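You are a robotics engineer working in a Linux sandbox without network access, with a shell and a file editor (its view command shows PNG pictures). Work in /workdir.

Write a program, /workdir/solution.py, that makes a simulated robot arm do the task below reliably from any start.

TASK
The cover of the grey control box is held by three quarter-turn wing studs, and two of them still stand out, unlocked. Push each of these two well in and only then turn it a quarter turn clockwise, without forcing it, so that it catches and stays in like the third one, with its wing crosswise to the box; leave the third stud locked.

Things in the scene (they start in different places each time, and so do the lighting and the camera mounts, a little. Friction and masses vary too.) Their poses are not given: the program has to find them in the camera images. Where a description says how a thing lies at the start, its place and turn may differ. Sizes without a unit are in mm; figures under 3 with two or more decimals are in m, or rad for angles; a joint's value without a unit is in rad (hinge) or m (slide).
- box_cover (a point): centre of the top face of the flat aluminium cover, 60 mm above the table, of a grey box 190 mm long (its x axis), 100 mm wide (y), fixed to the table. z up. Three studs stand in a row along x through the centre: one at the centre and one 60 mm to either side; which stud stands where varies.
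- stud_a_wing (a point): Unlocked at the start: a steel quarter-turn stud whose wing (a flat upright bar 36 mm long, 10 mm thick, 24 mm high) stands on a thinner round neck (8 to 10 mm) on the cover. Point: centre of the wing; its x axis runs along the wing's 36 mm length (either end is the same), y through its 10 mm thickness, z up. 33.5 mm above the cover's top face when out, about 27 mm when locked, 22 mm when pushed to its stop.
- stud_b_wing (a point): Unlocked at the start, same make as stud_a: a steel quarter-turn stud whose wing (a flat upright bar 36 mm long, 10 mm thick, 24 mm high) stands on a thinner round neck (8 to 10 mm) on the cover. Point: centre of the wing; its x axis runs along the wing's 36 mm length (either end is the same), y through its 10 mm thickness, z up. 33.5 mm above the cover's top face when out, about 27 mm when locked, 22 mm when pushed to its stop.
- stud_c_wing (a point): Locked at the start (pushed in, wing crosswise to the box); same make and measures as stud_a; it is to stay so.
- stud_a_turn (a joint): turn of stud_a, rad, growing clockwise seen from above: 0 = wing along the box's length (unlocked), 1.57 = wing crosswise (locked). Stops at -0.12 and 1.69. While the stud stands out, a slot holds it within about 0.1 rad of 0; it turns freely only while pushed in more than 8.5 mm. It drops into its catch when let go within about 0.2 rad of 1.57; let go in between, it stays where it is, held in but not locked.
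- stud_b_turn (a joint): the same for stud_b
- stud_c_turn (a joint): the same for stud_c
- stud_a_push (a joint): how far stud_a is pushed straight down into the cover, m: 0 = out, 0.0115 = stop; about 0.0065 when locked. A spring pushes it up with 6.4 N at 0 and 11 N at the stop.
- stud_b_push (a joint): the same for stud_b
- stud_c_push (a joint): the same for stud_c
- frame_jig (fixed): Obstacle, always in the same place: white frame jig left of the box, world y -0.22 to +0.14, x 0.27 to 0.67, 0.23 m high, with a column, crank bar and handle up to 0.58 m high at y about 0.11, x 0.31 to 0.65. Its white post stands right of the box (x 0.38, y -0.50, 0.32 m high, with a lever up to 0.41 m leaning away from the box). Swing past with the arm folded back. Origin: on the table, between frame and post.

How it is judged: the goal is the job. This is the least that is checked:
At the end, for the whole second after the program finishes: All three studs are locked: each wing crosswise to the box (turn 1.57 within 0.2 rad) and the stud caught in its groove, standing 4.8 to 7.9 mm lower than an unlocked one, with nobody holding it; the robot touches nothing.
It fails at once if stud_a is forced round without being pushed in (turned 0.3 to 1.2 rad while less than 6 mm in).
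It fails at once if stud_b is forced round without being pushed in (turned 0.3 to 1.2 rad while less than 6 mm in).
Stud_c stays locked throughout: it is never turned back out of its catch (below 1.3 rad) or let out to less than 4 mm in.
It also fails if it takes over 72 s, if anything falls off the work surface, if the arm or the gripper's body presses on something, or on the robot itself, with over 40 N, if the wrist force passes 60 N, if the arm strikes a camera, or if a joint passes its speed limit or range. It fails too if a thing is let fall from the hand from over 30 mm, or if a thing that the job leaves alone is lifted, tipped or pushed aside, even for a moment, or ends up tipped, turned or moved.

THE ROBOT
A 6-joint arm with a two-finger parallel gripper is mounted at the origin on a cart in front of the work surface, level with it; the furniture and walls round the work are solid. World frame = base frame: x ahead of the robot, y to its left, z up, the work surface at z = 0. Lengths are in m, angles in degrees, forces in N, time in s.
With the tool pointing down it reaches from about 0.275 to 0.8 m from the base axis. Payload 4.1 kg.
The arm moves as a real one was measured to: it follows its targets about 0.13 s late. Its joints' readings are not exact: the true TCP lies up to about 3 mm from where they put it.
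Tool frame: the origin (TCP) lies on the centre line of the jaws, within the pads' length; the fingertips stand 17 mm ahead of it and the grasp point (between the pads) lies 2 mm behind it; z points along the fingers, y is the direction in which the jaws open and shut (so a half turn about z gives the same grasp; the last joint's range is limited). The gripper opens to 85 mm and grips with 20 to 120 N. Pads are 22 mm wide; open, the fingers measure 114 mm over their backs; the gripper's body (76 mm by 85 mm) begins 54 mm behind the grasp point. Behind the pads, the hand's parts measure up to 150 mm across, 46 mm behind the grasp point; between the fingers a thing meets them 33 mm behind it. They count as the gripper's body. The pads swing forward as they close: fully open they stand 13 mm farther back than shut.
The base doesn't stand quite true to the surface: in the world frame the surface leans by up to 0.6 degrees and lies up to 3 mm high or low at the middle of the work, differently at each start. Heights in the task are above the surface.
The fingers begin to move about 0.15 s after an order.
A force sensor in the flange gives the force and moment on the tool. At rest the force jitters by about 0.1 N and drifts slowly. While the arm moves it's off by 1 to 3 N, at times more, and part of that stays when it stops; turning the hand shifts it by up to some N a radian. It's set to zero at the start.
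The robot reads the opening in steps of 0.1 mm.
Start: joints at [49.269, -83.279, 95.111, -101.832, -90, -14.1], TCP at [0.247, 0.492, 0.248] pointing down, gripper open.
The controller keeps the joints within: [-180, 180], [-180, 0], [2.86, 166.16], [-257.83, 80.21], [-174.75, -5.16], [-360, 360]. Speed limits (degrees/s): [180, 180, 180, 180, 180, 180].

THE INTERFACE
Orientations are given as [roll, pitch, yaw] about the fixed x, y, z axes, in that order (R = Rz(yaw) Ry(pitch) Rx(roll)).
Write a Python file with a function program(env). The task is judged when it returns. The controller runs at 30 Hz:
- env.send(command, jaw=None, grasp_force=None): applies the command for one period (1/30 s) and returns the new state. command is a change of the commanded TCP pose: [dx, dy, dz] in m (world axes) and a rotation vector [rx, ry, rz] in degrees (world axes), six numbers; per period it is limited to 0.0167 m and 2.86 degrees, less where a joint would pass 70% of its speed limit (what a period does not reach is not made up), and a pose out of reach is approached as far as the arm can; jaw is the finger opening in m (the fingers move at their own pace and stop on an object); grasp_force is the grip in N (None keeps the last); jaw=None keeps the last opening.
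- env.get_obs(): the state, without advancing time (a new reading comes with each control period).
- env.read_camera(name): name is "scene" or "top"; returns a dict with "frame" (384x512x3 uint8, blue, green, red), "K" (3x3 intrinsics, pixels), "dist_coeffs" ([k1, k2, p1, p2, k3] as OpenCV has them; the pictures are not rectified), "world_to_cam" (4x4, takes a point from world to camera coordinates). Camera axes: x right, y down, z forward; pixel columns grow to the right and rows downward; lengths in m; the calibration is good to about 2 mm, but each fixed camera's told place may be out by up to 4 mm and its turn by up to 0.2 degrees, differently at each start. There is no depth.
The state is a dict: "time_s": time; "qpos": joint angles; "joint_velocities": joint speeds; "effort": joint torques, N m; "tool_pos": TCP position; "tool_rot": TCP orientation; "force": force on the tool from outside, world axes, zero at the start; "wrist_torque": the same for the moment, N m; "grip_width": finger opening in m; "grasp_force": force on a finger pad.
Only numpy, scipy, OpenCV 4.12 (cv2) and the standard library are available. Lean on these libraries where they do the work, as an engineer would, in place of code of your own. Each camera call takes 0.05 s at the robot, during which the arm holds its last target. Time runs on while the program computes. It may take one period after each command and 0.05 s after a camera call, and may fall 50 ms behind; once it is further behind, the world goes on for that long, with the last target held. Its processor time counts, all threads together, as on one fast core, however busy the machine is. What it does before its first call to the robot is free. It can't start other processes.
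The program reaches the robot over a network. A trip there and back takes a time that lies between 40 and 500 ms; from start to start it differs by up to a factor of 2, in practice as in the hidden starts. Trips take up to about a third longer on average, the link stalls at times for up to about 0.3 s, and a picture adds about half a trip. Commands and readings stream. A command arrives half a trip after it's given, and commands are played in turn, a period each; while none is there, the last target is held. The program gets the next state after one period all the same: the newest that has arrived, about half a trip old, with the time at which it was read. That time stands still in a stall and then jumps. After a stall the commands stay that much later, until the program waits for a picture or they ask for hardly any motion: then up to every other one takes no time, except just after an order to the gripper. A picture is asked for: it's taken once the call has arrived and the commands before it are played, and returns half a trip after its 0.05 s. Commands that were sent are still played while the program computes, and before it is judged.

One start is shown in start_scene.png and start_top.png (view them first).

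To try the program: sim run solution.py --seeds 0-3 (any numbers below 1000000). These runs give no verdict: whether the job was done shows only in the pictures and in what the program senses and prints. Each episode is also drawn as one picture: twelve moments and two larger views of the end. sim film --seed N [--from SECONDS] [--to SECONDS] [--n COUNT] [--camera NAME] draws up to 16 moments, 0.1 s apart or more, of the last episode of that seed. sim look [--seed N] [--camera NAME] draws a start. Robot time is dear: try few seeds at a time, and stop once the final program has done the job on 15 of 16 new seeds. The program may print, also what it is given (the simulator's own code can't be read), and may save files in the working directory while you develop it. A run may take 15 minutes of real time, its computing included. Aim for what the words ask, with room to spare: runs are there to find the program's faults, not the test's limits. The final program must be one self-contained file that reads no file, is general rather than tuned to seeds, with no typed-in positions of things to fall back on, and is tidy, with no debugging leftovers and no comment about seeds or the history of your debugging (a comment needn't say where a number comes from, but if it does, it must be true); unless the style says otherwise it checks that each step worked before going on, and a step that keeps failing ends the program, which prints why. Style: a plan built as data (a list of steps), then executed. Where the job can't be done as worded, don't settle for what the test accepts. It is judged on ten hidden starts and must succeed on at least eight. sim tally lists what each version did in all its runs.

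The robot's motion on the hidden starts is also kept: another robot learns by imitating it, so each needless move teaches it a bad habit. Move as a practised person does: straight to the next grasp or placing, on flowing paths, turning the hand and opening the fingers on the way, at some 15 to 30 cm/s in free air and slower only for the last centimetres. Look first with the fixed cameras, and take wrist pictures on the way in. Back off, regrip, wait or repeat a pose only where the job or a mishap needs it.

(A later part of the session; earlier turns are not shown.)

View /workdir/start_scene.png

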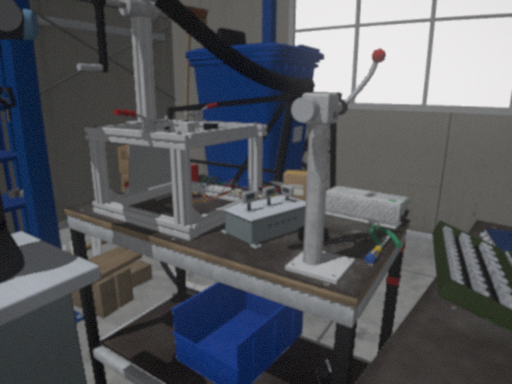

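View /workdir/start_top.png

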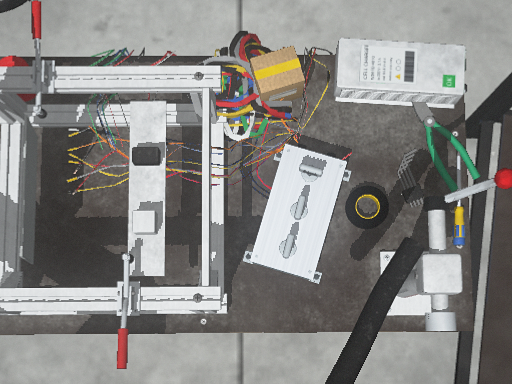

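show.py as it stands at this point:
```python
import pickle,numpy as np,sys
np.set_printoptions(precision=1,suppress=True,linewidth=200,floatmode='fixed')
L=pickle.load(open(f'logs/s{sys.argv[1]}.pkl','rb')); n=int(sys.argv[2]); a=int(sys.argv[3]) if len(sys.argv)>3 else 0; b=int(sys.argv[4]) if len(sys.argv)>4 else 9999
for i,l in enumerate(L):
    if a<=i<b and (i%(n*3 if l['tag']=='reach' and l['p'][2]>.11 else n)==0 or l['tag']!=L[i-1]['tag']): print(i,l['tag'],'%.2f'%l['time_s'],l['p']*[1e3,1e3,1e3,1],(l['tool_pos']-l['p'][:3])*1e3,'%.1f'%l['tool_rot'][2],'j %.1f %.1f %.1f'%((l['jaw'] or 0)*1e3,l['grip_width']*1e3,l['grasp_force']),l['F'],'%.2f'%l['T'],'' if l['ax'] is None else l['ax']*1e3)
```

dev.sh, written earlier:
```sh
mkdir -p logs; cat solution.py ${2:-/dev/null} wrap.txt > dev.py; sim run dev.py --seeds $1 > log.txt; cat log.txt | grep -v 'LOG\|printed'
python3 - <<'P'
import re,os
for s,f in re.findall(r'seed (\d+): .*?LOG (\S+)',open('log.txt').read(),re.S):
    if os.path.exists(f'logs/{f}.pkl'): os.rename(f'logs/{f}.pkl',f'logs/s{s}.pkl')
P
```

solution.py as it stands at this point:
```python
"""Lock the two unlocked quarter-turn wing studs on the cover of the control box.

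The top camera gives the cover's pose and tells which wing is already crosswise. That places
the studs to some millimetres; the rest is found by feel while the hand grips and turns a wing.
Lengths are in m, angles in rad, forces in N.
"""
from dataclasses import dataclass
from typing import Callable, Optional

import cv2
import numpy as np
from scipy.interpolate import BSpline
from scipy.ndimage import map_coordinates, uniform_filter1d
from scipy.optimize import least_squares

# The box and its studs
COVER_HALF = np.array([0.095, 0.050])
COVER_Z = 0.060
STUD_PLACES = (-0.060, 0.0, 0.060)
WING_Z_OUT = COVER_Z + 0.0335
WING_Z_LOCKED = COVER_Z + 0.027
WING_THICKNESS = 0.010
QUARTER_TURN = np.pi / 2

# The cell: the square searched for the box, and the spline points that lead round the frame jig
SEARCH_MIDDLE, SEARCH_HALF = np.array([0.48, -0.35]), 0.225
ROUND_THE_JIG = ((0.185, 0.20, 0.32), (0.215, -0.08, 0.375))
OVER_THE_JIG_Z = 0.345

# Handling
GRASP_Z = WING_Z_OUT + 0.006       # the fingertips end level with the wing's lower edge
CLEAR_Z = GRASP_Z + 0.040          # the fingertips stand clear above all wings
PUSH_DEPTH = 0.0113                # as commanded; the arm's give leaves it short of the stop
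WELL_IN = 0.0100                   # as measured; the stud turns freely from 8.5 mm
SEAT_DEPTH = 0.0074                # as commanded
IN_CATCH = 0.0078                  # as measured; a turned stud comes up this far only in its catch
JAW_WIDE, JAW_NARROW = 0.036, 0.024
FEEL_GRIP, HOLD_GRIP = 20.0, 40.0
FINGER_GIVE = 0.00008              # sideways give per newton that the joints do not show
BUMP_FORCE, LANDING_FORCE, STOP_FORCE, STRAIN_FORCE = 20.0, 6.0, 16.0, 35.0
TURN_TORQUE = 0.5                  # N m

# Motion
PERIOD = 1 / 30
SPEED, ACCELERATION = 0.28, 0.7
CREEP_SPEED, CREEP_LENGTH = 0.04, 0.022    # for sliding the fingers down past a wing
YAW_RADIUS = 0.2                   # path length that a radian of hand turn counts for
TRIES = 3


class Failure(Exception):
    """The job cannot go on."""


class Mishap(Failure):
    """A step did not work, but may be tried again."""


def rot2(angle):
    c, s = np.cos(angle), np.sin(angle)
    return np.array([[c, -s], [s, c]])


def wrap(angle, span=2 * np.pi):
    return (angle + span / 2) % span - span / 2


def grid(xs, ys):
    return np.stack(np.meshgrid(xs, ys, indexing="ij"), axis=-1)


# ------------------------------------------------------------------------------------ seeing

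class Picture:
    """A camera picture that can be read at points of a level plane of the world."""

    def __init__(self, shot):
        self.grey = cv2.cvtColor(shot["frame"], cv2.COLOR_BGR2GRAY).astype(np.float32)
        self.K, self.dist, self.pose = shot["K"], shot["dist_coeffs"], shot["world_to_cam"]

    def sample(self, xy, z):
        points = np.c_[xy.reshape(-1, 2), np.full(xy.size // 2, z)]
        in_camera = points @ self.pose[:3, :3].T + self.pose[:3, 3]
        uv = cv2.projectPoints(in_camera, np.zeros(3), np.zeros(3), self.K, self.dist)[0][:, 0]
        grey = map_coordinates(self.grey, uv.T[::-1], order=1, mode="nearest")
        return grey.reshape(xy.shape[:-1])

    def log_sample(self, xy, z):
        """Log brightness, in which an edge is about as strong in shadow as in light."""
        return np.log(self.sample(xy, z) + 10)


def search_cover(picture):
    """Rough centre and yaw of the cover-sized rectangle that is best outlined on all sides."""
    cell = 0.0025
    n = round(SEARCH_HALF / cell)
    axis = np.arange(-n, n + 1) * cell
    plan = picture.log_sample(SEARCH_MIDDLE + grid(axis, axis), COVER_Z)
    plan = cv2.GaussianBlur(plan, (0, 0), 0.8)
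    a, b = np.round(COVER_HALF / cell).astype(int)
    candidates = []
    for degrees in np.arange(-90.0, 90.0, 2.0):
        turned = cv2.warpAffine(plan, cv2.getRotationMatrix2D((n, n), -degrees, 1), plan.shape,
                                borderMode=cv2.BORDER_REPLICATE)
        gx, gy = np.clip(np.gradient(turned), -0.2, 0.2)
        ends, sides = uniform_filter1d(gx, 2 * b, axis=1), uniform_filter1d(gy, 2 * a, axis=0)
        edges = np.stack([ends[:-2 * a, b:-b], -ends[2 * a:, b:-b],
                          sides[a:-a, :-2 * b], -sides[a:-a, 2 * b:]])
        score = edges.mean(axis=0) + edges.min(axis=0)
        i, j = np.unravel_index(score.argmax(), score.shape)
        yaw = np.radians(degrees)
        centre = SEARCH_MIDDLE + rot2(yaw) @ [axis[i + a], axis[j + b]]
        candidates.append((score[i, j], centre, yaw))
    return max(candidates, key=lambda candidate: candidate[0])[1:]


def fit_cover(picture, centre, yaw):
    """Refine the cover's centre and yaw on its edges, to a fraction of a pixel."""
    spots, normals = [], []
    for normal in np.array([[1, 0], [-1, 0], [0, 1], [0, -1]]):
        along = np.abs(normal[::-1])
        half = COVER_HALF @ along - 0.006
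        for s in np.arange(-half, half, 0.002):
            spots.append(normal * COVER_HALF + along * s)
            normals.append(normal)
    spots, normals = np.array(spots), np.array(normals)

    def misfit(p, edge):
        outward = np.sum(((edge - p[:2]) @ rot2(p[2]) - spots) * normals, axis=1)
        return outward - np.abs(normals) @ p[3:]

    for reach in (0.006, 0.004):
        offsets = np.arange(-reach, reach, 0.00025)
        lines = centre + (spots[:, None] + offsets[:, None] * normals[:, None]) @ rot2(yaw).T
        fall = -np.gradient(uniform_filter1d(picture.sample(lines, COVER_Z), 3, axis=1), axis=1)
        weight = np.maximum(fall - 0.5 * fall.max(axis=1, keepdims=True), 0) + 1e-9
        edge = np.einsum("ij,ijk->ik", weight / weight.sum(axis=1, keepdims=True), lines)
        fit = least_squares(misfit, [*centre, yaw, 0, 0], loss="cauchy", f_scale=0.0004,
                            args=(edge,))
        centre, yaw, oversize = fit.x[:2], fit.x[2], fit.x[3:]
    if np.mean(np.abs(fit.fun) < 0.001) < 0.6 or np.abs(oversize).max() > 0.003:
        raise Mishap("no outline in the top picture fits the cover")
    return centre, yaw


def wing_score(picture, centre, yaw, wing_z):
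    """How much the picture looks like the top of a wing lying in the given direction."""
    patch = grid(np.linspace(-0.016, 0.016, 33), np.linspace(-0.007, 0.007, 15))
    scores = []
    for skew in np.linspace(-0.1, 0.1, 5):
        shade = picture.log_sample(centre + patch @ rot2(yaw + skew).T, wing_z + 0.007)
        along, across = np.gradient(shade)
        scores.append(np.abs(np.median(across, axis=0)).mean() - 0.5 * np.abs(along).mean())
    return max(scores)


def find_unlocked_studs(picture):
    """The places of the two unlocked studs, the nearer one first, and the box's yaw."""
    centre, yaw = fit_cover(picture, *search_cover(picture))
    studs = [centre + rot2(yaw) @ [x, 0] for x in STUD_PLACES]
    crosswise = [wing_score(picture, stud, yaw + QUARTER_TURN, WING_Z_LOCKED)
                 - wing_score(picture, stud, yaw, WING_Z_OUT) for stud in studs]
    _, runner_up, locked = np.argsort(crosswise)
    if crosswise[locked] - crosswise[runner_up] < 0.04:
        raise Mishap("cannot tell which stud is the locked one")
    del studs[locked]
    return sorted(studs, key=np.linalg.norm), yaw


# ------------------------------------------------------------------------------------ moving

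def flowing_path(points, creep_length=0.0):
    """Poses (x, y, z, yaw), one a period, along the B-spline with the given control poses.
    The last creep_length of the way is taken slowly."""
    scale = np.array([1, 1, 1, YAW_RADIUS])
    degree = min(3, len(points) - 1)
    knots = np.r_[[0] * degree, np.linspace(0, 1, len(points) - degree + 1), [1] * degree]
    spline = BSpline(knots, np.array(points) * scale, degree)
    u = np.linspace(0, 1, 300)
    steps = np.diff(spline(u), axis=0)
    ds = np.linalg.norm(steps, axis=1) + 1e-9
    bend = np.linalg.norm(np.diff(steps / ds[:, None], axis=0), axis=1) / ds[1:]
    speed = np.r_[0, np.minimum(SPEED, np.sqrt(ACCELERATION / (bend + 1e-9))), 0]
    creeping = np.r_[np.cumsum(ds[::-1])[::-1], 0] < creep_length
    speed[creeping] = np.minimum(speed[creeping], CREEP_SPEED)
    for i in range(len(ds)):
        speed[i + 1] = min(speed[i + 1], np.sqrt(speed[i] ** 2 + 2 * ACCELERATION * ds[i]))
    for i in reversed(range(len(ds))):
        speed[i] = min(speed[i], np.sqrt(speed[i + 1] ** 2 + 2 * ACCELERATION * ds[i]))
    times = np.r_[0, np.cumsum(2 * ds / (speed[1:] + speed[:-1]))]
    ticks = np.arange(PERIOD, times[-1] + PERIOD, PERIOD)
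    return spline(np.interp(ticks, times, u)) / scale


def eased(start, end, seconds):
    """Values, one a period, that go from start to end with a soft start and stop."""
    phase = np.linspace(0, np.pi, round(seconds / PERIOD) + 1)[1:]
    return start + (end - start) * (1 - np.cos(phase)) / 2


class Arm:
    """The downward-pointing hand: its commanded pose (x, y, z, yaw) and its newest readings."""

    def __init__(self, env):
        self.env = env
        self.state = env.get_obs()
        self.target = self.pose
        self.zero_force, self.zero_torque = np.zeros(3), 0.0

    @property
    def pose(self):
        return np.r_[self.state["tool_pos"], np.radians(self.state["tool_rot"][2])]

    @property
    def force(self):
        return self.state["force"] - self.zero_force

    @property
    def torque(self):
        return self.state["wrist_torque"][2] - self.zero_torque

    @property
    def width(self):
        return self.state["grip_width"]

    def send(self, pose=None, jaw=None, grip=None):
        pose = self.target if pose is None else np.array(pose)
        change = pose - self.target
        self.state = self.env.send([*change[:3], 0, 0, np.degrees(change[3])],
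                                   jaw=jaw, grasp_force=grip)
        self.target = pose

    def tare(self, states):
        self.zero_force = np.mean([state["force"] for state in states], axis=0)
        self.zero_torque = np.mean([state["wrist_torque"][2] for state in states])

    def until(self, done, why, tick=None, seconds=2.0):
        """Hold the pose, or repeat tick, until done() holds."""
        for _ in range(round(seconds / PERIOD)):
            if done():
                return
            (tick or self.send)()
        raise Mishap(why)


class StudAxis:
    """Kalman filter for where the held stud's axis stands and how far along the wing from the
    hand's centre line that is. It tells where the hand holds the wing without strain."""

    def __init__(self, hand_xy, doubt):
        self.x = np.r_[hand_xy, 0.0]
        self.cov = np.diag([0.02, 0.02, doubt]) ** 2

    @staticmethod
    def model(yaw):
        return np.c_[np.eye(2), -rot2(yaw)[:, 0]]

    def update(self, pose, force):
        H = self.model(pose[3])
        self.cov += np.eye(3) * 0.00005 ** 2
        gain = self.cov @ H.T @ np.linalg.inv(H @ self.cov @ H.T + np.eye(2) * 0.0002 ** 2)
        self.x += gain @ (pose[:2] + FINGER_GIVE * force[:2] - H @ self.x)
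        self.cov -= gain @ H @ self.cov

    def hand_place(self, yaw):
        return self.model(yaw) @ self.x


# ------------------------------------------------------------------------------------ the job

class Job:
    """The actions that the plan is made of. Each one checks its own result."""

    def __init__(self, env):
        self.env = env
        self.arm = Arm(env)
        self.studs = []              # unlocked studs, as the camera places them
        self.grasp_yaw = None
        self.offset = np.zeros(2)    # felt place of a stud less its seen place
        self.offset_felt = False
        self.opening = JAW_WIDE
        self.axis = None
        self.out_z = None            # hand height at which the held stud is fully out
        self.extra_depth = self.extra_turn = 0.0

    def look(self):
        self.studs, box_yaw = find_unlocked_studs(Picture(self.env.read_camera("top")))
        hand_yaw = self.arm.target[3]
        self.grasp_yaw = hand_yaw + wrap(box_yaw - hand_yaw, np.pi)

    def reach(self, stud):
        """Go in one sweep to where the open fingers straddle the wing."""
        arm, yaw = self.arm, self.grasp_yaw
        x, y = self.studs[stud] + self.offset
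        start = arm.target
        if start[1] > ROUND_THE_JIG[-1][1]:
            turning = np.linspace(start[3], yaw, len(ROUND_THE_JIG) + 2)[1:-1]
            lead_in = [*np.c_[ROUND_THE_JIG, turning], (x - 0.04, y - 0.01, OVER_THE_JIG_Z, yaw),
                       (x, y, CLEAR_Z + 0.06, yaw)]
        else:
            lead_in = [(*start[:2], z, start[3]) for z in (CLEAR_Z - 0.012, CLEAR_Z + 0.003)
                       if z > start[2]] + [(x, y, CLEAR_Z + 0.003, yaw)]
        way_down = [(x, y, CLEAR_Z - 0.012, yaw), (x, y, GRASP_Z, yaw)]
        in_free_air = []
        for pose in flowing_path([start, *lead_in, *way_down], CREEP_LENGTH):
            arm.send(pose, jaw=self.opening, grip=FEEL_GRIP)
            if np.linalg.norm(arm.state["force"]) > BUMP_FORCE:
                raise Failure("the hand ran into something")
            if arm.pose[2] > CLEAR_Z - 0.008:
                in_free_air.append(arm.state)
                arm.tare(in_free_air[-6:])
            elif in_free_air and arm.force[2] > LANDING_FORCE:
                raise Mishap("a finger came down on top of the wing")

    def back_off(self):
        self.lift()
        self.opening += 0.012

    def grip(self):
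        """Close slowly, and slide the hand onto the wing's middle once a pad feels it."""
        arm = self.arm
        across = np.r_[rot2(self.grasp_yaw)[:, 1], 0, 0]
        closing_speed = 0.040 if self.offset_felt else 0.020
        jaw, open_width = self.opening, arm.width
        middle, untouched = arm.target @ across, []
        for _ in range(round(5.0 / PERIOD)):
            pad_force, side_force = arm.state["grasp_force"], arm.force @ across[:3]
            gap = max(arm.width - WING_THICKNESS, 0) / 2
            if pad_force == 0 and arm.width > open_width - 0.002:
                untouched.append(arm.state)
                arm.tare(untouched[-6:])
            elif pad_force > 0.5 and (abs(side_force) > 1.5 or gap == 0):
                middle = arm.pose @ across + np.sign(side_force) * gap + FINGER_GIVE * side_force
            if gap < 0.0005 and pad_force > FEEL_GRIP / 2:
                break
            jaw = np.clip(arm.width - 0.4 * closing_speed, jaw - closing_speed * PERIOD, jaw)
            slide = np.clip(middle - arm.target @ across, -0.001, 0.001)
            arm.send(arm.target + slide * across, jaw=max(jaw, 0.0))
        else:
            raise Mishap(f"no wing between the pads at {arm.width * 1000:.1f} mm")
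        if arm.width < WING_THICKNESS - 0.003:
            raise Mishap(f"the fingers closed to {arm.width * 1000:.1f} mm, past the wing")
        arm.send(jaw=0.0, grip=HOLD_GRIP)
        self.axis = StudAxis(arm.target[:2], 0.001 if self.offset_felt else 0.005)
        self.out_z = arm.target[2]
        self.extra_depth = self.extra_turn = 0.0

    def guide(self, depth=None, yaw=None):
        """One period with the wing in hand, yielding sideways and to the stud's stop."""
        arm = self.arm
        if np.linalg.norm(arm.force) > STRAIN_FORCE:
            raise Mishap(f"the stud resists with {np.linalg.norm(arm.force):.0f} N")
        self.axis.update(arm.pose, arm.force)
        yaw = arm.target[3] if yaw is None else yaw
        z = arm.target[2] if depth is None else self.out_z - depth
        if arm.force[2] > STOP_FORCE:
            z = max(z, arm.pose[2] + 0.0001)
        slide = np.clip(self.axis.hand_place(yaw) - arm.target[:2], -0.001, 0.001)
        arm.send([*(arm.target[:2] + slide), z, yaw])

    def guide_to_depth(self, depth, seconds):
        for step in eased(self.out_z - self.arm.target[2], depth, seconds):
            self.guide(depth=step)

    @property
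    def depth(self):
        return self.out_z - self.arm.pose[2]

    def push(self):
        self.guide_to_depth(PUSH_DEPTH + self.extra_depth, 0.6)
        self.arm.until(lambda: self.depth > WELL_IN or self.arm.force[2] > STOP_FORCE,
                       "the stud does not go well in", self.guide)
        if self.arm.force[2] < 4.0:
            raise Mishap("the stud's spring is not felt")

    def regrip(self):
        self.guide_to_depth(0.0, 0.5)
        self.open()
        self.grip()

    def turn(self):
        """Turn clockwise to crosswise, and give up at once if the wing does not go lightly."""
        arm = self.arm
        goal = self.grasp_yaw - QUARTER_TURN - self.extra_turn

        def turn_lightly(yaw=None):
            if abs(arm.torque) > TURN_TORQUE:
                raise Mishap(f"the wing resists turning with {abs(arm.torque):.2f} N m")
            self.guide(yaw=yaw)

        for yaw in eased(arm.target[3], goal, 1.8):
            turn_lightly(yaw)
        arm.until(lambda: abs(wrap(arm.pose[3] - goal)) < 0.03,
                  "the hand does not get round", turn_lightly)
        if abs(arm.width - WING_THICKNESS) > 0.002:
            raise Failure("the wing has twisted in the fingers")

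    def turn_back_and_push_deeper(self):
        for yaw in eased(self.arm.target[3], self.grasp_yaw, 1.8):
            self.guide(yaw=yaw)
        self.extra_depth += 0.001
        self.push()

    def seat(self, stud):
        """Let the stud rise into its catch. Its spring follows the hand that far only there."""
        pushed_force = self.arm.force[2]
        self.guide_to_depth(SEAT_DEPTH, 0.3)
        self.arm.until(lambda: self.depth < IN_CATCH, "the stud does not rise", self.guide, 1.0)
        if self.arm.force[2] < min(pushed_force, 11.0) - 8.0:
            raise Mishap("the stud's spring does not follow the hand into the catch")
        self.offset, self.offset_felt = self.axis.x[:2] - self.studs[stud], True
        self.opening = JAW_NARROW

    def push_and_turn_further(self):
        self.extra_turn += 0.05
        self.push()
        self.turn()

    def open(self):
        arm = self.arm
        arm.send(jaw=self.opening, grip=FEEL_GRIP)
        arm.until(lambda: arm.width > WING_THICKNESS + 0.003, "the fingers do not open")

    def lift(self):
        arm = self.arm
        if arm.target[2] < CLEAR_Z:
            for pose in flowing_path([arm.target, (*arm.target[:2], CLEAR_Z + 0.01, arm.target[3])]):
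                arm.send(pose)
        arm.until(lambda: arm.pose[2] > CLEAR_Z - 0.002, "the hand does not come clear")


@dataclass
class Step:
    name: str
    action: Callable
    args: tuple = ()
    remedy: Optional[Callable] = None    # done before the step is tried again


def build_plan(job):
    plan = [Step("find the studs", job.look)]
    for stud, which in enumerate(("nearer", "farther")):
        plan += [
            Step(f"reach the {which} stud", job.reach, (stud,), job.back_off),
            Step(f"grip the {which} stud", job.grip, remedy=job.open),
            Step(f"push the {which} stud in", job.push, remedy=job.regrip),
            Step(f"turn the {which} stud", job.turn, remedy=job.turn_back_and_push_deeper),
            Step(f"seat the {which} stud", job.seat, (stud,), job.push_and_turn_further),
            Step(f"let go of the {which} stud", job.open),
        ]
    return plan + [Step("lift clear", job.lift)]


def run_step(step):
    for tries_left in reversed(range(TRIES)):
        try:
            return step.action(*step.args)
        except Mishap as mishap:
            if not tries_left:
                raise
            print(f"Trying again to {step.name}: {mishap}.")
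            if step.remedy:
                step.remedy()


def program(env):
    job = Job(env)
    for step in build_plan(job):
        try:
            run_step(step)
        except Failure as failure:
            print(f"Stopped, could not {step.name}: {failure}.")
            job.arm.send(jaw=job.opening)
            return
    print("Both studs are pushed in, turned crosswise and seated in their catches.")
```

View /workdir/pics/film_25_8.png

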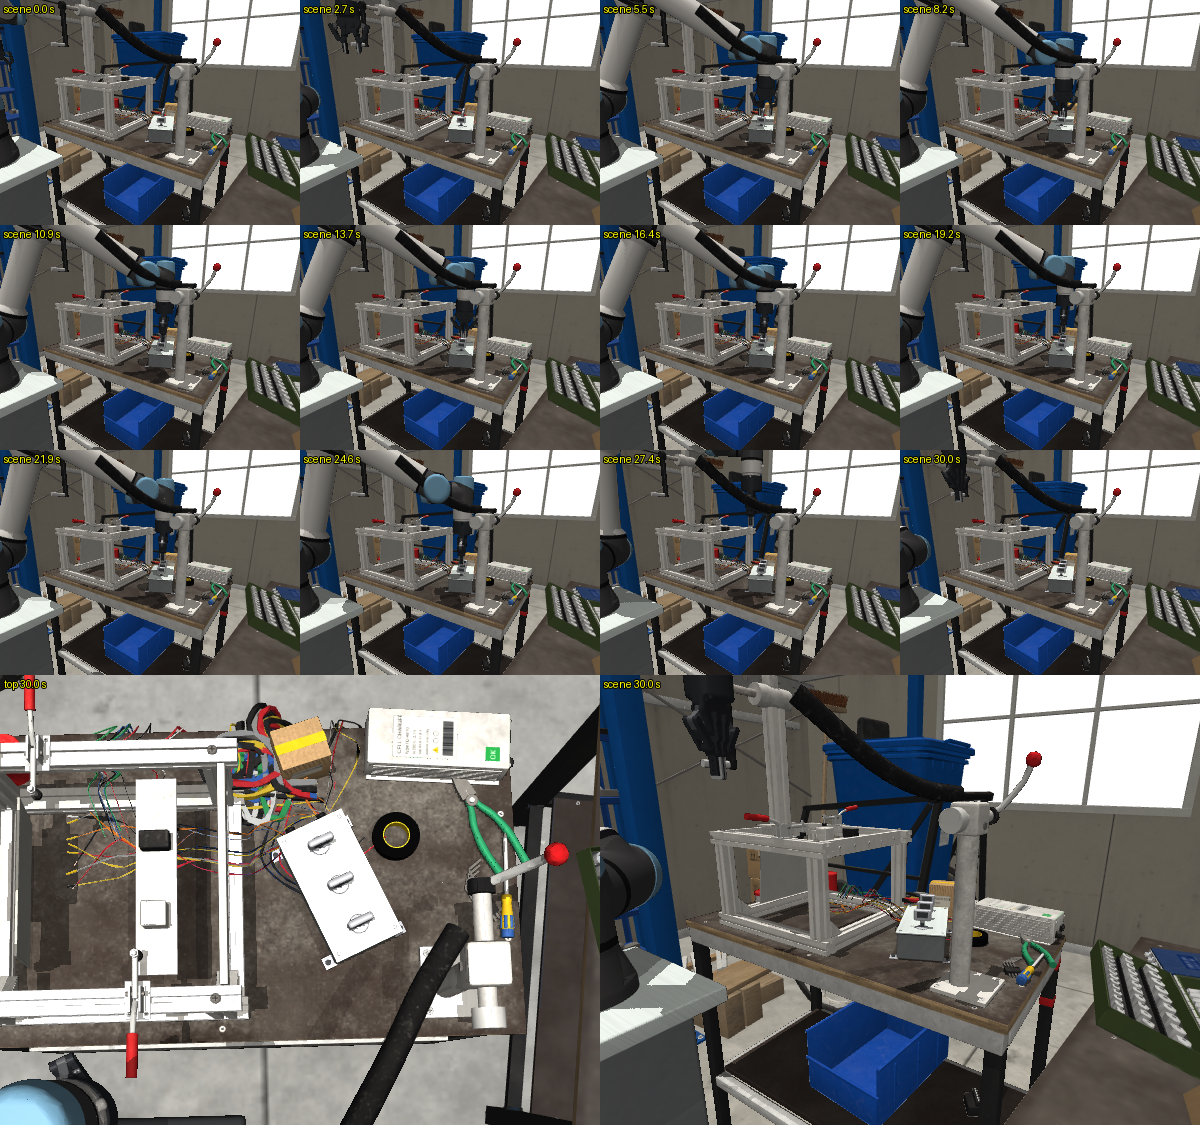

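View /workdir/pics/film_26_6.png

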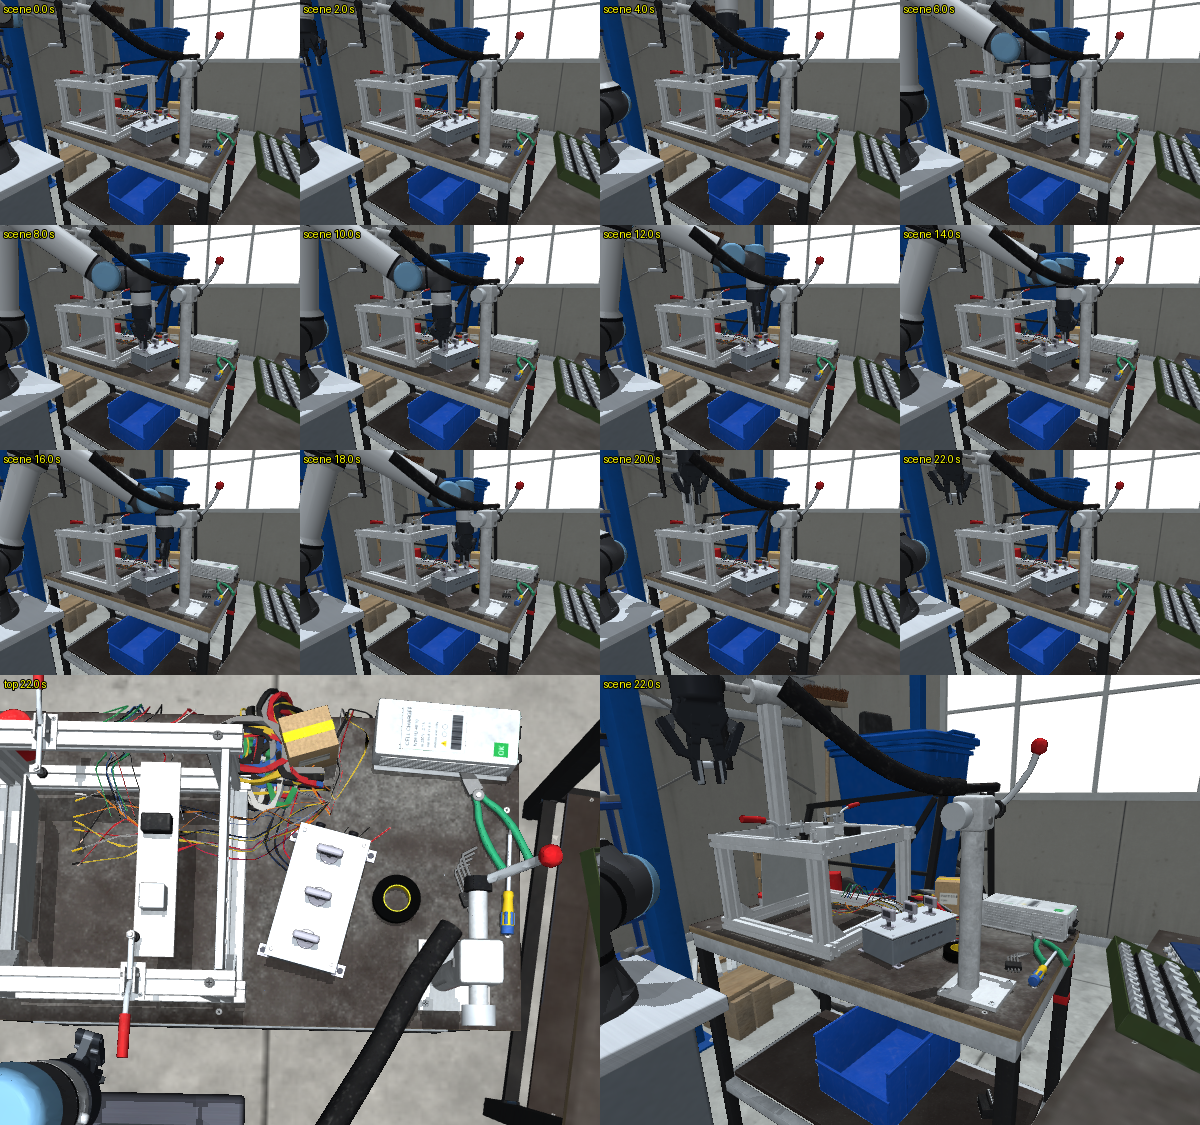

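```bash
cd /workdir; python3 - <<'E'
s=open('solution.py').read()
def R(a,b):
    global s
    assert s.count(a)==1,a
    s=s.replace(a,b)
a=s.index("PUSH_DEPTH = "); b=s.index("# Motion")
s=s[:a]+'''PUSH_DEPTH = 0.0112                # as commanded; the arm's give leaves it short of the stop
WELL_IN = 0.0100                   # as measured; needed before a turn begins
STILL_IN = 0.0090                  # as measured; the stud turns freely from 8.5 mm
SEAT_DEPTH = 0.0076                # as commanded
IN_CATCH = 0.0079                  # as measured; a turned stud comes up this far only in its catch
JAW_WIDE, JAW_NARROW = 0.036, 0.024
FEEL_GRIP, HOLD_GRIP = 20.0, 40.0
FINGER_GIVE = 0.00008              # sideways give per newton that the joints do not show
SPRING_FORCE = 11.0                # of a stud pushed right in
LANDING_FORCE = 6.0                # a fingertip on top of a wing
STOP_FORCE = 19.0                  # a stud on its stop
BUMP_FORCE = 25.0                  # a collision on the way
TURN_FORCE, TURN_TORQUE = 35.0, 0.4    # the most that is used to turn a wing (N, N m)

'''+s[b:]
R('''        hand_yaw = self.arm.target[3]
        self.grasp_yaw = hand_yaw + wrap(box_yaw - hand_yaw, np.pi)
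''','''        # Of the two equal grasps, take the one that needs less wrist roll after the base's swing.
        hand = self.arm.target
        swing = np.arctan2(self.studs[0][1], self.studs[0][0]) - np.arctan2(hand[1], hand[0])
        self.grasp_yaw = hand[3] + swing + wrap(box_yaw - hand[3] - swing, np.pi)
''')
R("        if start[1] > ROUND_THE_JIG[-1][1]:\n","        jig_in_the_way = start[1] > ROUND_THE_JIG[-1][1]\n        if jig_in_the_way:\n")
R("        jaw, open_width = self.opening, arm.width\n        middle, untouched = arm.target @ across, []\n","        jaw, middle, untouched = self.opening, arm.target @ across, []\n")
R("arm.width > open_width - 0.002","arm.width > self.opening - 0.002")
R("slide = np.clip(middle - arm.target @ across, -0.001, 0.001)","slide = np.clip(middle - arm.target @ across, -0.0015, 0.0015)")
R('''            jaw = np.clip(arm.width''','''            # The order stays within 0.4 s of the reading, so that it waits out a stalled link.
            jaw = np.clip(arm.width''')
R('''        if np.linalg.norm(arm.force) > STRAIN_FORCE:
            raise Mishap(f"the stud resists with {np.linalg.norm(arm.force):.0f} N")
''','')
R('''        self.guide_to_depth(PUSH_DEPTH + self.extra_depth, 0.6)
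        self.arm.until(lambda: self.depth > WELL_IN or self.arm.force[2] > STOP_FORCE,
                       "the stud does not go well in", self.guide)
        if self.arm.force[2] < 4.0:
''','''        """Push the stud to just short of its stop, easing on if the arm gives too much."""
        arm = self.arm
        self.guide_to_depth(PUSH_DEPTH + self.extra_depth, 0.6)
        arm.until(lambda: self.depth > WELL_IN + self.extra_depth or arm.force[2] > STOP_FORCE,
                  "the stud does not go well in",
                  lambda: self.guide(depth=self.out_z - arm.target[2] + 0.00002))
        if arm.force[2] < SPRING_FORCE / 2:
''')
R('''            if abs(arm.torque) > TURN_TORQUE:
                raise Mishap(f"the wing resists turning with {abs(arm.torque):.2f} N m")
''','''            force, torque = np.linalg.norm(arm.force), abs(arm.torque)
            if force > TURN_FORCE or torque > TURN_TORQUE:
                raise Mishap(f"the wing resists with {force:.0f} N and {torque:.2f} N m")
            if self.depth < STILL_IN:
                raise Mishap(f"the stud is only {self.depth * 1000:.1f} mm in")
''')
R("eased(self.arm.target[3], self.grasp_yaw, 1.8)","eased(self.arm.target[3], self.grasp_yaw, TURN_TIME)")
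R("eased(arm.target[3], goal, 1.8)","eased(arm.target[3], goal, TURN_TIME)")
R("TRIES = 3","TURN_TIME = 1.8                    # s for a quarter turn\nTRIES = 3")
R("self.extra_depth += 0.001","self.extra_depth += 0.0015")
R('''        pushed_force = self.arm.force[2]
''','''        pushed_force = min(self.arm.force[2], SPRING_FORCE)
''')
R("min(pushed_force, 11.0) - 8.0","pushed_force - 8.0")
R('''        self.offset, self.offset_felt = self''','''        # The camera's error is the same for the next stud, so that one needs less room.
        self.offset, self.offset_felt = self''')
R("self.extra_turn += 0.05","self.extra_turn += 0.1")
R('''            for pose in flowing_path([arm.target, (*arm.target[:2], CLEAR_Z + 0.01, arm.target[3])]):
''','''            x, y, _, yaw = arm.target
            for pose in flowing_path([arm.target, (x, y, CLEAR_Z + 0.01, yaw)]):
''')
open('solution.py','w').write(s)
E
python3 clear.py | grep -v '^   ' | cut -c1-150 | sed -n '7p;13p;14p'
(echo "ERR=(0,-.020); PROBE=False"; cat stress_t.txt) > st.txt; bash dev.sh 3 st.txt
(echo "ERR=(0,0); PROBE=False"; cat stress_t.txt; cat <<'E'
_g=Job.grip; N=[0]
def grip(s):
    _g(s); N[0]+=1
    if N[0]==1: s.out_z+=.003
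    if N[0]==2: s.extra_turn=-.28
Job.grip=grip
E
) > st.txt; bash dev.sh 4 st.txt; python3 show.py 4 4 200 900 | cut -c1-130
```

```text
6 4.833333333333333 {'frame': 11, 'clamp': 40, 'crank': 36, 'post': 98} rmin 0.217 xyerr at tips 0.2 hop 2.4 2.5
12 5.033333333333333 {'frame': 21, 'clamp': 39, 'crank': 33, 'post': 88} rmin 0.221 xyerr at tips 0.2 hop 2.4 2.5
13 5.1 {'frame': 35, 'clamp': 39, 'crank': 31, 'post': 83} rmin 0.224 xyerr at tips 0.2 hop 2.33 2.63
seed 3: ran (24.24 s, 0.12 s of it while the program computed)
  peaks (forces smoothed over 0.04 s; joint_speed as a share of its limit): {'wrist_N': 13.36, 'joint_speed': 0.44}
    Trying again to reach the nearer stud: a finger came down on top of the wing.
    Trying again to reach the nearer stud: a finger came down on top of the wing.
    true offset [0.91023921 5.71725676]
    Both studs are pushed in, turned crosswise and seated in their catches.
seed 3 drawn, picture: /workdir/pics/film_27_3.png
1 run
seed 4: ran (17.82 s, 0.09 s of it while the program computed)
  peaks (forces smoothed over 0.04 s; joint_speed as a share of its limit): {'wrist_N': 30.62, 'joint_speed': 0.44}
    Trying again to seat the nearer stud: the stud does not rise.
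    Trying again to seat the nearer stud: the stud does not rise.
    Stopped, could not seat the nearer stud: the wing resists with 9 N and 0.42 N m.
seed 4 drawn, picture: /workdir/pics/film_28_4.png
1 run
200 grip 6.93 [ 437.7 -334.8   99.5   17.4] [-0.2  0.4  0.1] 17.4 j 1.9 9.6 20.3 [ 2.0 -4.0 -1.9] -0.03 
202 push 7.00 [ 437.7 -334.7   99.4   17.4] [-0.1  0.3  0.2] 17.4 j 0.0 9.6 20.3 [ 1.7 -4.4 -2.1] -0.02 [ 437.7 -334.7    0.0]
204 push 7.07 [ 437.7 -334.7   99.0   17.4] [-0.1  0.3  0.6] 17.4 j 0.0 9.6 20.3 [ 1.6 -4.2 -1.7] -0.02 [ 437.7 -334.7    0.0]
208 push 7.20 [ 437.7 -334.7   96.8   17.4] [-0.1  0.2  2.8] 17.4 j 0.0 9.2 47.6 [-0.1 -1.6  2.1] -0.00 [ 437.7 -334.7    0.0]
212 push 7.33 [ 437.6 -334.7   94.0   17.4] [ 0.1 -0.0  5.6] 17.4 j 0.0 9.2 48.3 [-1.9  1.8  6.3] 0.02 [ 437.6 -334.7    0.0]
216 push 7.47 [ 437.5 -334.6   91.8   17.4] [ 0.2 -0.1  6.8] 17.4 j 0.0 9.2 48.4 [-2.9  2.5  5.9] 0.03 [ 437.5 -334.6    0.0]
220 push 7.60 [ 437.4 -334.6   91.3   17.4] [ 0.2 -0.2  5.1] 17.4 j 0.0 9.2 48.5 [-3.2  2.8  7.2] 0.01 [ 437.5 -334.5    0.1]
224 push 7.72 [ 437.4 -334.5   91.2   17.4] [ 0.2 -0.2  2.8] 17.4 j 0.0 9.2 48.6 [-2.7  2.4  7.9] 0.02 [ 437.4 -334.5    0.1]
228 push 7.86 [ 437.4 -334.5   91.1   17.4] [ 0.1 -0.2  1.2] 17.4 j 0.0 9.2 48.7 [-1.6  2.4  8.6] 0.02 [ 437.5 -334.5    0.1]
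229 turn 7.90 [ 437.4 -334.5   91.1   17.3] [ 0.1 -0.2  0.9] 17.4 j 0.0 9.2 48.7 [-1.3  2.7  8.4] 0.02 [ 437.5 -334.5    0.1]
232 turn 7.99 [ 437.4 -334.5   91.1   16.2] [ 0.1 -0.2  0.7] 17.4 j 0.0 9.2 48.7 [-1.9  2.8  8.9] 0.01 [ 437.5 -334.5    0.0]
236 turn 8.12 [ 437.4 -334.5   91.1   12.6] [ 0.2 -0.2  0.5] 16.9 j 0.0 9.2 48.8 [-2.2  2.1  8.8] 0.03 [ 437.5 -334.5    0.1]
240 turn 8.27 [ 437.3 -334.0   91.1    6.9] [ 0.2 -0.5  0.5] 14.3 j 0.0 9.2 48.8 [-2.9  4.5  9.6] 0.04 [ 440.0 -333.6    2.7]
244 turn 8.40 [ 437.1 -332.4   91.1   -0.7] [ 0.4 -1.6  0.4] 9.7 j 0.0 9.2 48.8 [-3.6  5.6  8.6] 0.04 [ 443.5 -332.5    6.4]
248 turn 8.53 [ 437.2 -331.8   91.1   -9.8] [ 0.1 -1.4  0.3] 3.0 j 0.0 9.2 47.1 [-0.1 -2.0 -2.2] 0.08 [ 442.7 -332.7    5.6]
252 turn 8.67 [ 437.6 -331.6   91.1  -19.8] [-0.3 -0.7  0.1] -5.3 j 0.0 9.2 46.9 [ 4.2 -1.6 -2.5] 0.00 [ 441.6 -333.0    4.3]
256 turn 8.80 [ 438.1 -330.3   91.1  -30.2] [-0.6 -1.3  0.1] -14.9 j 0.0 9.2 47.8 [1.8 3.7 2.8] 0.02 [ 442.5 -332.9    5.1]
260 turn 8.93 [ 438.7 -329.2   91.1  -40.5] [-0.8 -1.6  0.0] -24.4 j 0.0 9.2 47.8 [-0.5  4.3  2.4] 0.01 [ 442.9 -332.8    5.6]
264 turn 9.07 [ 439.4 -328.6   91.1  -50.1] [-1.0 -1.2  0.1] -35.4 j 0.0 9.2 47.4 [1.1 1.5 0.6] -0.02 [ 443.0 -332.8    5.5]
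268 turn 9.20 [ 440.1 -328.2   91.1  -58.5] [-1.0 -0.8  0.1] -45.3 j 0.0 9.2 47.4 [0.7 1.4 1.0] -0.02 [ 443.0 -332.8    5.5]
272 turn 9.33 [ 440.8 -327.9   91.1  -65.2] [-1.0 -0.6  0.1] -54.3 j 0.0 9.2 47.6 [1.7 2.3 2.8] -0.03 [ 443.1 -332.8    5.5]
276 turn 9.46 [ 441.2 -327.6   91.1  -69.9] [-0.8 -0.6  0.3] -61.4 j 0.0 9.2 48.6 [-0.6  3.3  9.1] -0.04 [ 443.1 -332.8    5.6]
280 turn 9.59 [ 441.4 -327.5   91.1  -72.3] [-0.4 -0.4  0.5] -67.2 j 0.0 9.2 48.7 [-1.9  3.3  9.3] -0.04 [ 443.0 -332.8    5.6]
284 turn 9.72 [ 441.4 -327.5   91.1  -72.6] [-0.1 -0.3  0.5] -70.9 j 0.0 9.2 48.7 [-0.8  3.4  7.9] -0.06 [ 443.0 -332.8    5.6]
285 seat 9.76 [ 441.4 -327.5   91.2  -72.6] [-0.1 -0.3  0.4] -71.4 j 0.0 9.2 48.7 [-0.5  3.0  8.2] -0.05 [ 443.0 -332.8    5.6]
288 seat 9.87 [ 441.4 -327.5   92.7  -72.6] [-0.0 -0.2 -1.0] -72.3 j 0.0 9.2 48.7 [-0.0  2.6  8.7] -0.06 [ 443.1 -332.8    5.6]
292 seat 9.99 [ 441.4 -327.5   94.8  -72.6] [-0.0 -0.2 -2.5] -72.6 j 0.0 9.2 48.7 [-0.0  3.2  8.3] -0.05 [ 443.1 -332.8    5.6]
296 seat 10.13 [ 441.5 -327.6   94.9  -72.6] [-0.3  0.1 -1.5] -72.6 j 0.0 9.2 43.9 [  8.7  -6.4 -22.5] -0.04 [ 443.2 -332.8    5.5
300 seat 10.26 [ 441.9 -328.0   94.9  -72.6] [-0.7  0.5 -1.5] -72.6 j 0.0 9.2 42.9 [ 11.3  -9.0 -28.6] -0.03 [ 443.4 -333.0    5.3
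304 seat 10.40 [ 441.9 -328.0   94.9  -72.6] [-0.7  0.5 -1.5] -72.6 j 0.0 9.2 43.6 [  7.7  -4.2 -24.0] -0.02 [ 443.5 -333.0    5.2
308 seat 10.53 [ 441.9 -327.9   94.9  -72.6] [-0.5  0.3 -1.5] -72.6 j 0.0 9.2 43.9 [  5.3  -3.0 -21.9] -0.02 [ 443.5 -333.0    5.3
312 seat 10.67 [ 441.8 -327.8   94.9  -72.6] [-0.5  0.3 -1.5] -72.6 j 0.0 9.2 43.7 [  6.3  -3.8 -23.3] -0.02 [ 443.4 -332.9    5.3
316 seat 10.79 [ 441.9 -327.9   94.9  -72.6] [-0.5  0.3 -1.5] -72.6 j 0.0 9.2 43.7 [  6.6  -4.7 -24.3] -0.02 [ 443.4 -333.0    5.3
320 seat 10.93 [ 441.9 -327.9   94.9  -72.6] [-0.5  0.4 -1.5] -72.6 j 0.0 9.2 43.7 [  6.7  -4.4 -24.1] -0.01 [ 443.4 -333.0    5.3
324 seat 11.06 [ 441.9 -327.9   94.9  -72.6] [-0.5  0.3 -1.4] -72.6 j 0.0 9.2 43.7 [  6.5  -4.0 -23.5] -0.02 [ 443.4 -333.0    5.3
328 seat 11.20 [ 441.8 -327.9   94.3  -72.6] [-0.5  0.3 -0.8] -72.6 j 0.0 9.2 43.8 [  6.4  -4.1 -23.6] -0.02 [ 443.4 -333.0    5.3
332 seat 11.33 [ 441.8 -327.8   93.1  -72.6] [-0.4  0.2  0.2] -72.6 j 0.0 9.2 44.9 [  3.9  -1.4 -15.3] -0.02 [ 443.4 -332.9    5.4
336 seat 11.47 [ 441.6 -327.6   91.9  -72.6] [-0.2 -0.1  1.2] -72.6 j 0.0 9.2 47.3 [-0.6  2.9  0.7] -0.05 [ 443.3 -332.9    5.5]
340 seat 11.60 [ 441.4 -327.4   91.3  -72.6] [ 0.1 -0.3  1.4] -72.6 j 0.0 9.2 48.6 [-2.8  5.0  8.2] -0.06 [ 443.1 -332.8    5.6]
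344 seat 11.73 [ 441.4 -327.4   91.3  -72.6] [ 0.1 -0.3  0.8] -72.6 j 0.0 9.2 48.6 [-0.5  4.1  8.5] -0.07 [ 443.0 -332.8    5.6]
348 seat 11.87 [ 441.4 -327.4   91.3  -72.8] [-0.0 -0.3  0.6] -72.6 j 0.0 9.2 48.6 [0.1 3.3 8.8] -0.07 [ 443.0 -332.8    5.6]
352 seat 12.00 [ 441.4 -327.4   91.3  -73.1] [-0.0 -0.3  0.6] -72.7 j 0.0 9.2 48.6 [0.1 3.2 8.7] -0.06 [ 443.0 -332.8    5.6]
356 seat 12.12 [ 441.4 -327.4   91.3  -73.5] [-0.0 -0.3  0.6] -72.9 j 0.0 9.2 48.6 [-0.2  3.8  8.4] -0.07 [ 443.0 -332.8    5.6]
360 seat 12.26 [ 441.5 -327.4   91.3  -74.0] [-0.1 -0.3  0.6] -73.3 j 0.0 9.2 48.6 [0.2 4.7 8.7] -0.06 [ 443.0 -332.8    5.6]
364 seat 12.40 [ 441.6 -327.4   91.3  -74.6] [-0.1 -0.3  0.6] -73.8 j 0.0 9.2 48.6 [0.3 3.7 9.2] -0.07 [ 443.1 -332.8    5.6]
368 seat 12.53 [ 441.6 -327.3   91.3  -75.3] [-0.1 -0.3  0.5] -74.3 j 0.0 9.2 48.6 [0.1 3.3 8.7] -0.06 [ 443.1 -332.8    5.6]
372 seat 12.66 [ 441.7 -327.3   91.3  -76.0] [-0.1 -0.3  0.6] -74.9 j 0.0 9.2 48.6 [-0.2  4.0  9.0] -0.06 [ 443.1 -332.8    5.6]
376 seat 12.79 [ 441.8 -327.3   91.3  -76.6] [-0.1 -0.3  0.6] -75.6 j 0.0 9.2 48.6 [0.1 3.0 9.2] -0.06 [ 443.1 -332.8    5.6]
380 seat 12.93 [ 441.8 -327.3   91.3  -77.2] [-0.1 -0.3  0.5] -76.3 j 0.0 9.2 48.6 [-0.8  3.0  9.0] -0.05 [ 443.1 -332.8    5.6]
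384 seat 13.07 [ 441.9 -327.3   91.3  -77.7] [-0.0 -0.3  0.6] -76.9 j 0.0 9.2 48.6 [-0.6  3.4  8.9] -0.05 [ 443.1 -332.8    5.6]
388 seat 13.19 [ 441.9 -327.3   91.3  -78.0] [-0.0 -0.3  0.6] -77.4 j 0.0 9.2 48.6 [-0.6  3.8  9.1] -0.06 [ 443.1 -332.8    5.6]
392 seat 13.33 [ 441.9 -327.3   91.3  -78.2] [-0.0 -0.3  0.5] -77.8 j 0.0 9.2 48.6 [-0.5  3.9  9.1] -0.07 [ 443.1 -332.8    5.6]
396 seat 13.46 [ 441.9 -327.2   91.3  -78.3] [-0.0 -0.3  0.5] -78.1 j 0.0 9.2 48.6 [0.1 3.7 8.6] -0.07 [ 443.1 -332.7    5.6]
400 seat 13.60 [ 441.9 -327.3   92.8  -78.3] [ 0.0 -0.3 -0.9] -78.3 j 0.0 9.2 48.6 [-0.1  3.5  8.7] -0.06 [ 443.1 -332.8    5.6]
404 seat 13.72 [ 441.9 -327.2   94.8  -78.3] [-0.0 -0.3 -2.4] -78.3 j 0.0 9.2 48.4 [0.5 2.9 6.2] -0.06 [ 443.1 -332.8    5.6]
408 seat 13.87 [ 442.1 -327.5   94.9  -78.3] [-0.4  0.2 -1.5] -78.3 j 0.0 9.2 43.9 [ 10.1  -7.7 -24.0] 0.30 [ 443.2 -332.9    5.5]
412 seat 14.00 [ 442.5 -327.9   94.9  -78.3] [-0.8  0.6 -1.5] -78.3 j 0.0 9.2 43.2 [ 11.4  -8.0 -27.6] 0.30 [ 443.5 -333.0    5.3]
416 seat 14.13 [ 442.5 -327.9   94.9  -78.3] [-0.7  0.5 -1.5] -78.3 j 0.0 9.2 43.8 [  7.9  -4.5 -23.5] 0.31 [ 443.6 -333.0    5.3]
420 seat 14.26 [ 442.5 -327.8   94.9  -78.3] [-0.6  0.3 -1.5] -78.3 j 0.0 9.2 44.0 [  6.6  -2.9 -22.6] 0.31 [ 443.6 -333.0    5.3]
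424 seat 14.40 [ 442.4 -327.7   94.9  -78.3] [-0.5  0.3 -1.5] -78.3 j 0.0 9.2 43.9 [  7.0  -3.9 -23.7] 0.31 [ 443.5 -333.0    5.3]
428 seat 14.53 [ 442.5 -327.7   94.9  -78.3] [-0.6  0.3 -1.5] -78.3 j 0.0 9.2 43.9 [  7.5  -4.2 -23.4] 0.32 [ 443.5 -333.0    5.3]
432 seat 14.66 [ 442.5 -327.7   94.9  -78.3] [-0.6  0.3 -1.5] -78.3 j 0.0 9.2 43.9 [  7.3  -4.4 -23.7] 0.32 [ 443.5 -333.0    5.3]
436 seat 14.79 [ 442.5 -327.7   94.9  -78.3] [-0.6  0.3 -1.4] -78.3 j 0.0 9.2 43.9 [  7.1  -4.0 -24.0] 0.32 [ 443.6 -333.0    5.3]
440 seat 14.93 [ 442.5 -327.7   94.3  -78.3] [-0.6  0.3 -0.8] -78.3 j 0.0 9.2 43.9 [  7.2  -4.0 -23.5] 0.32 [ 443.6 -333.0    5.3]
444 seat 15.07 [ 442.4 -327.7   93.1  -78.3] [-0.5  0.2  0.2] -78.3 j 0.0 9.2 45.0 [  5.0  -2.9 -16.4] 0.29 [ 443.5 -332.9    5.4]
448 seat 15.20 [ 442.3 -327.6   91.9  -78.3] [-0.3 -0.0  1.2] -78.3 j 0.0 9.2 47.3 [ 0.4  1.5 -0.3] 0.23 [ 443.4 -332.9    5.4]
452 seat 15.33 [ 442.1 -327.4   91.3  -78.3] [-0.0 -0.3  1.2] -78.3 j 0.0 9.2 48.4 [-1.4  4.1  6.2] -0.02 [ 443.2 -332.8    5.5]
456 seat 15.47 [ 442.0 -327.3   91.3  -78.4] [ 0.0 -0.3  0.7] -78.3 j 0.0 9.2 48.7 [-2.0  4.7  9.3] -0.06 [ 443.1 -332.8    5.6]
460 seat 15.60 [ 441.9 -327.3   91.3  -78.6] [ 0.0 -0.3  0.5] -78.4 j 0.0 9.2 48.8 [-0.9  3.5  9.3] -0.07 [ 443.0 -332.8    5.6]
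464 seat 15.72 [ 442.0 -327.3   91.3  -78.9] [-0.0 -0.3  0.5] -78.5 j 0.0 9.2 48.8 [-0.1  2.9  9.0] -0.07 [ 443.0 -332.8    5.6]
468 seat 15.87 [ 442.0 -327.3   91.3  -79.4] [-0.0 -0.3  0.5] -78.7 j 0.0 9.2 48.8 [-0.0  2.8  9.2] -0.06 [ 443.0 -332.8    5.6]
472 seat 15.98 [ 442.1 -327.3   91.3  -79.9] [-0.1 -0.3  0.5] -79.1 j 0.0 9.2 48.7 [-0.4  3.2  8.3] 0.05 [ 443.0 -332.8    5.6]
476 seat 16.12 [ 442.1 -327.3   91.3  -80.5] [-0.1 -0.3  0.5] -79.6 j 0.0 9.2 48.8 [-0.4  3.6  8.0] 0.20 [ 443.0 -332.8    5.6]
480 seat 16.27 [ 442.1 -327.3   91.3  -81.2] [-0.0 -0.3  0.5] -79.9 j 0.0 9.2 48.9 [-1.1  2.8  7.8] 0.34 [ 443.0 -332.8    5.6]
```

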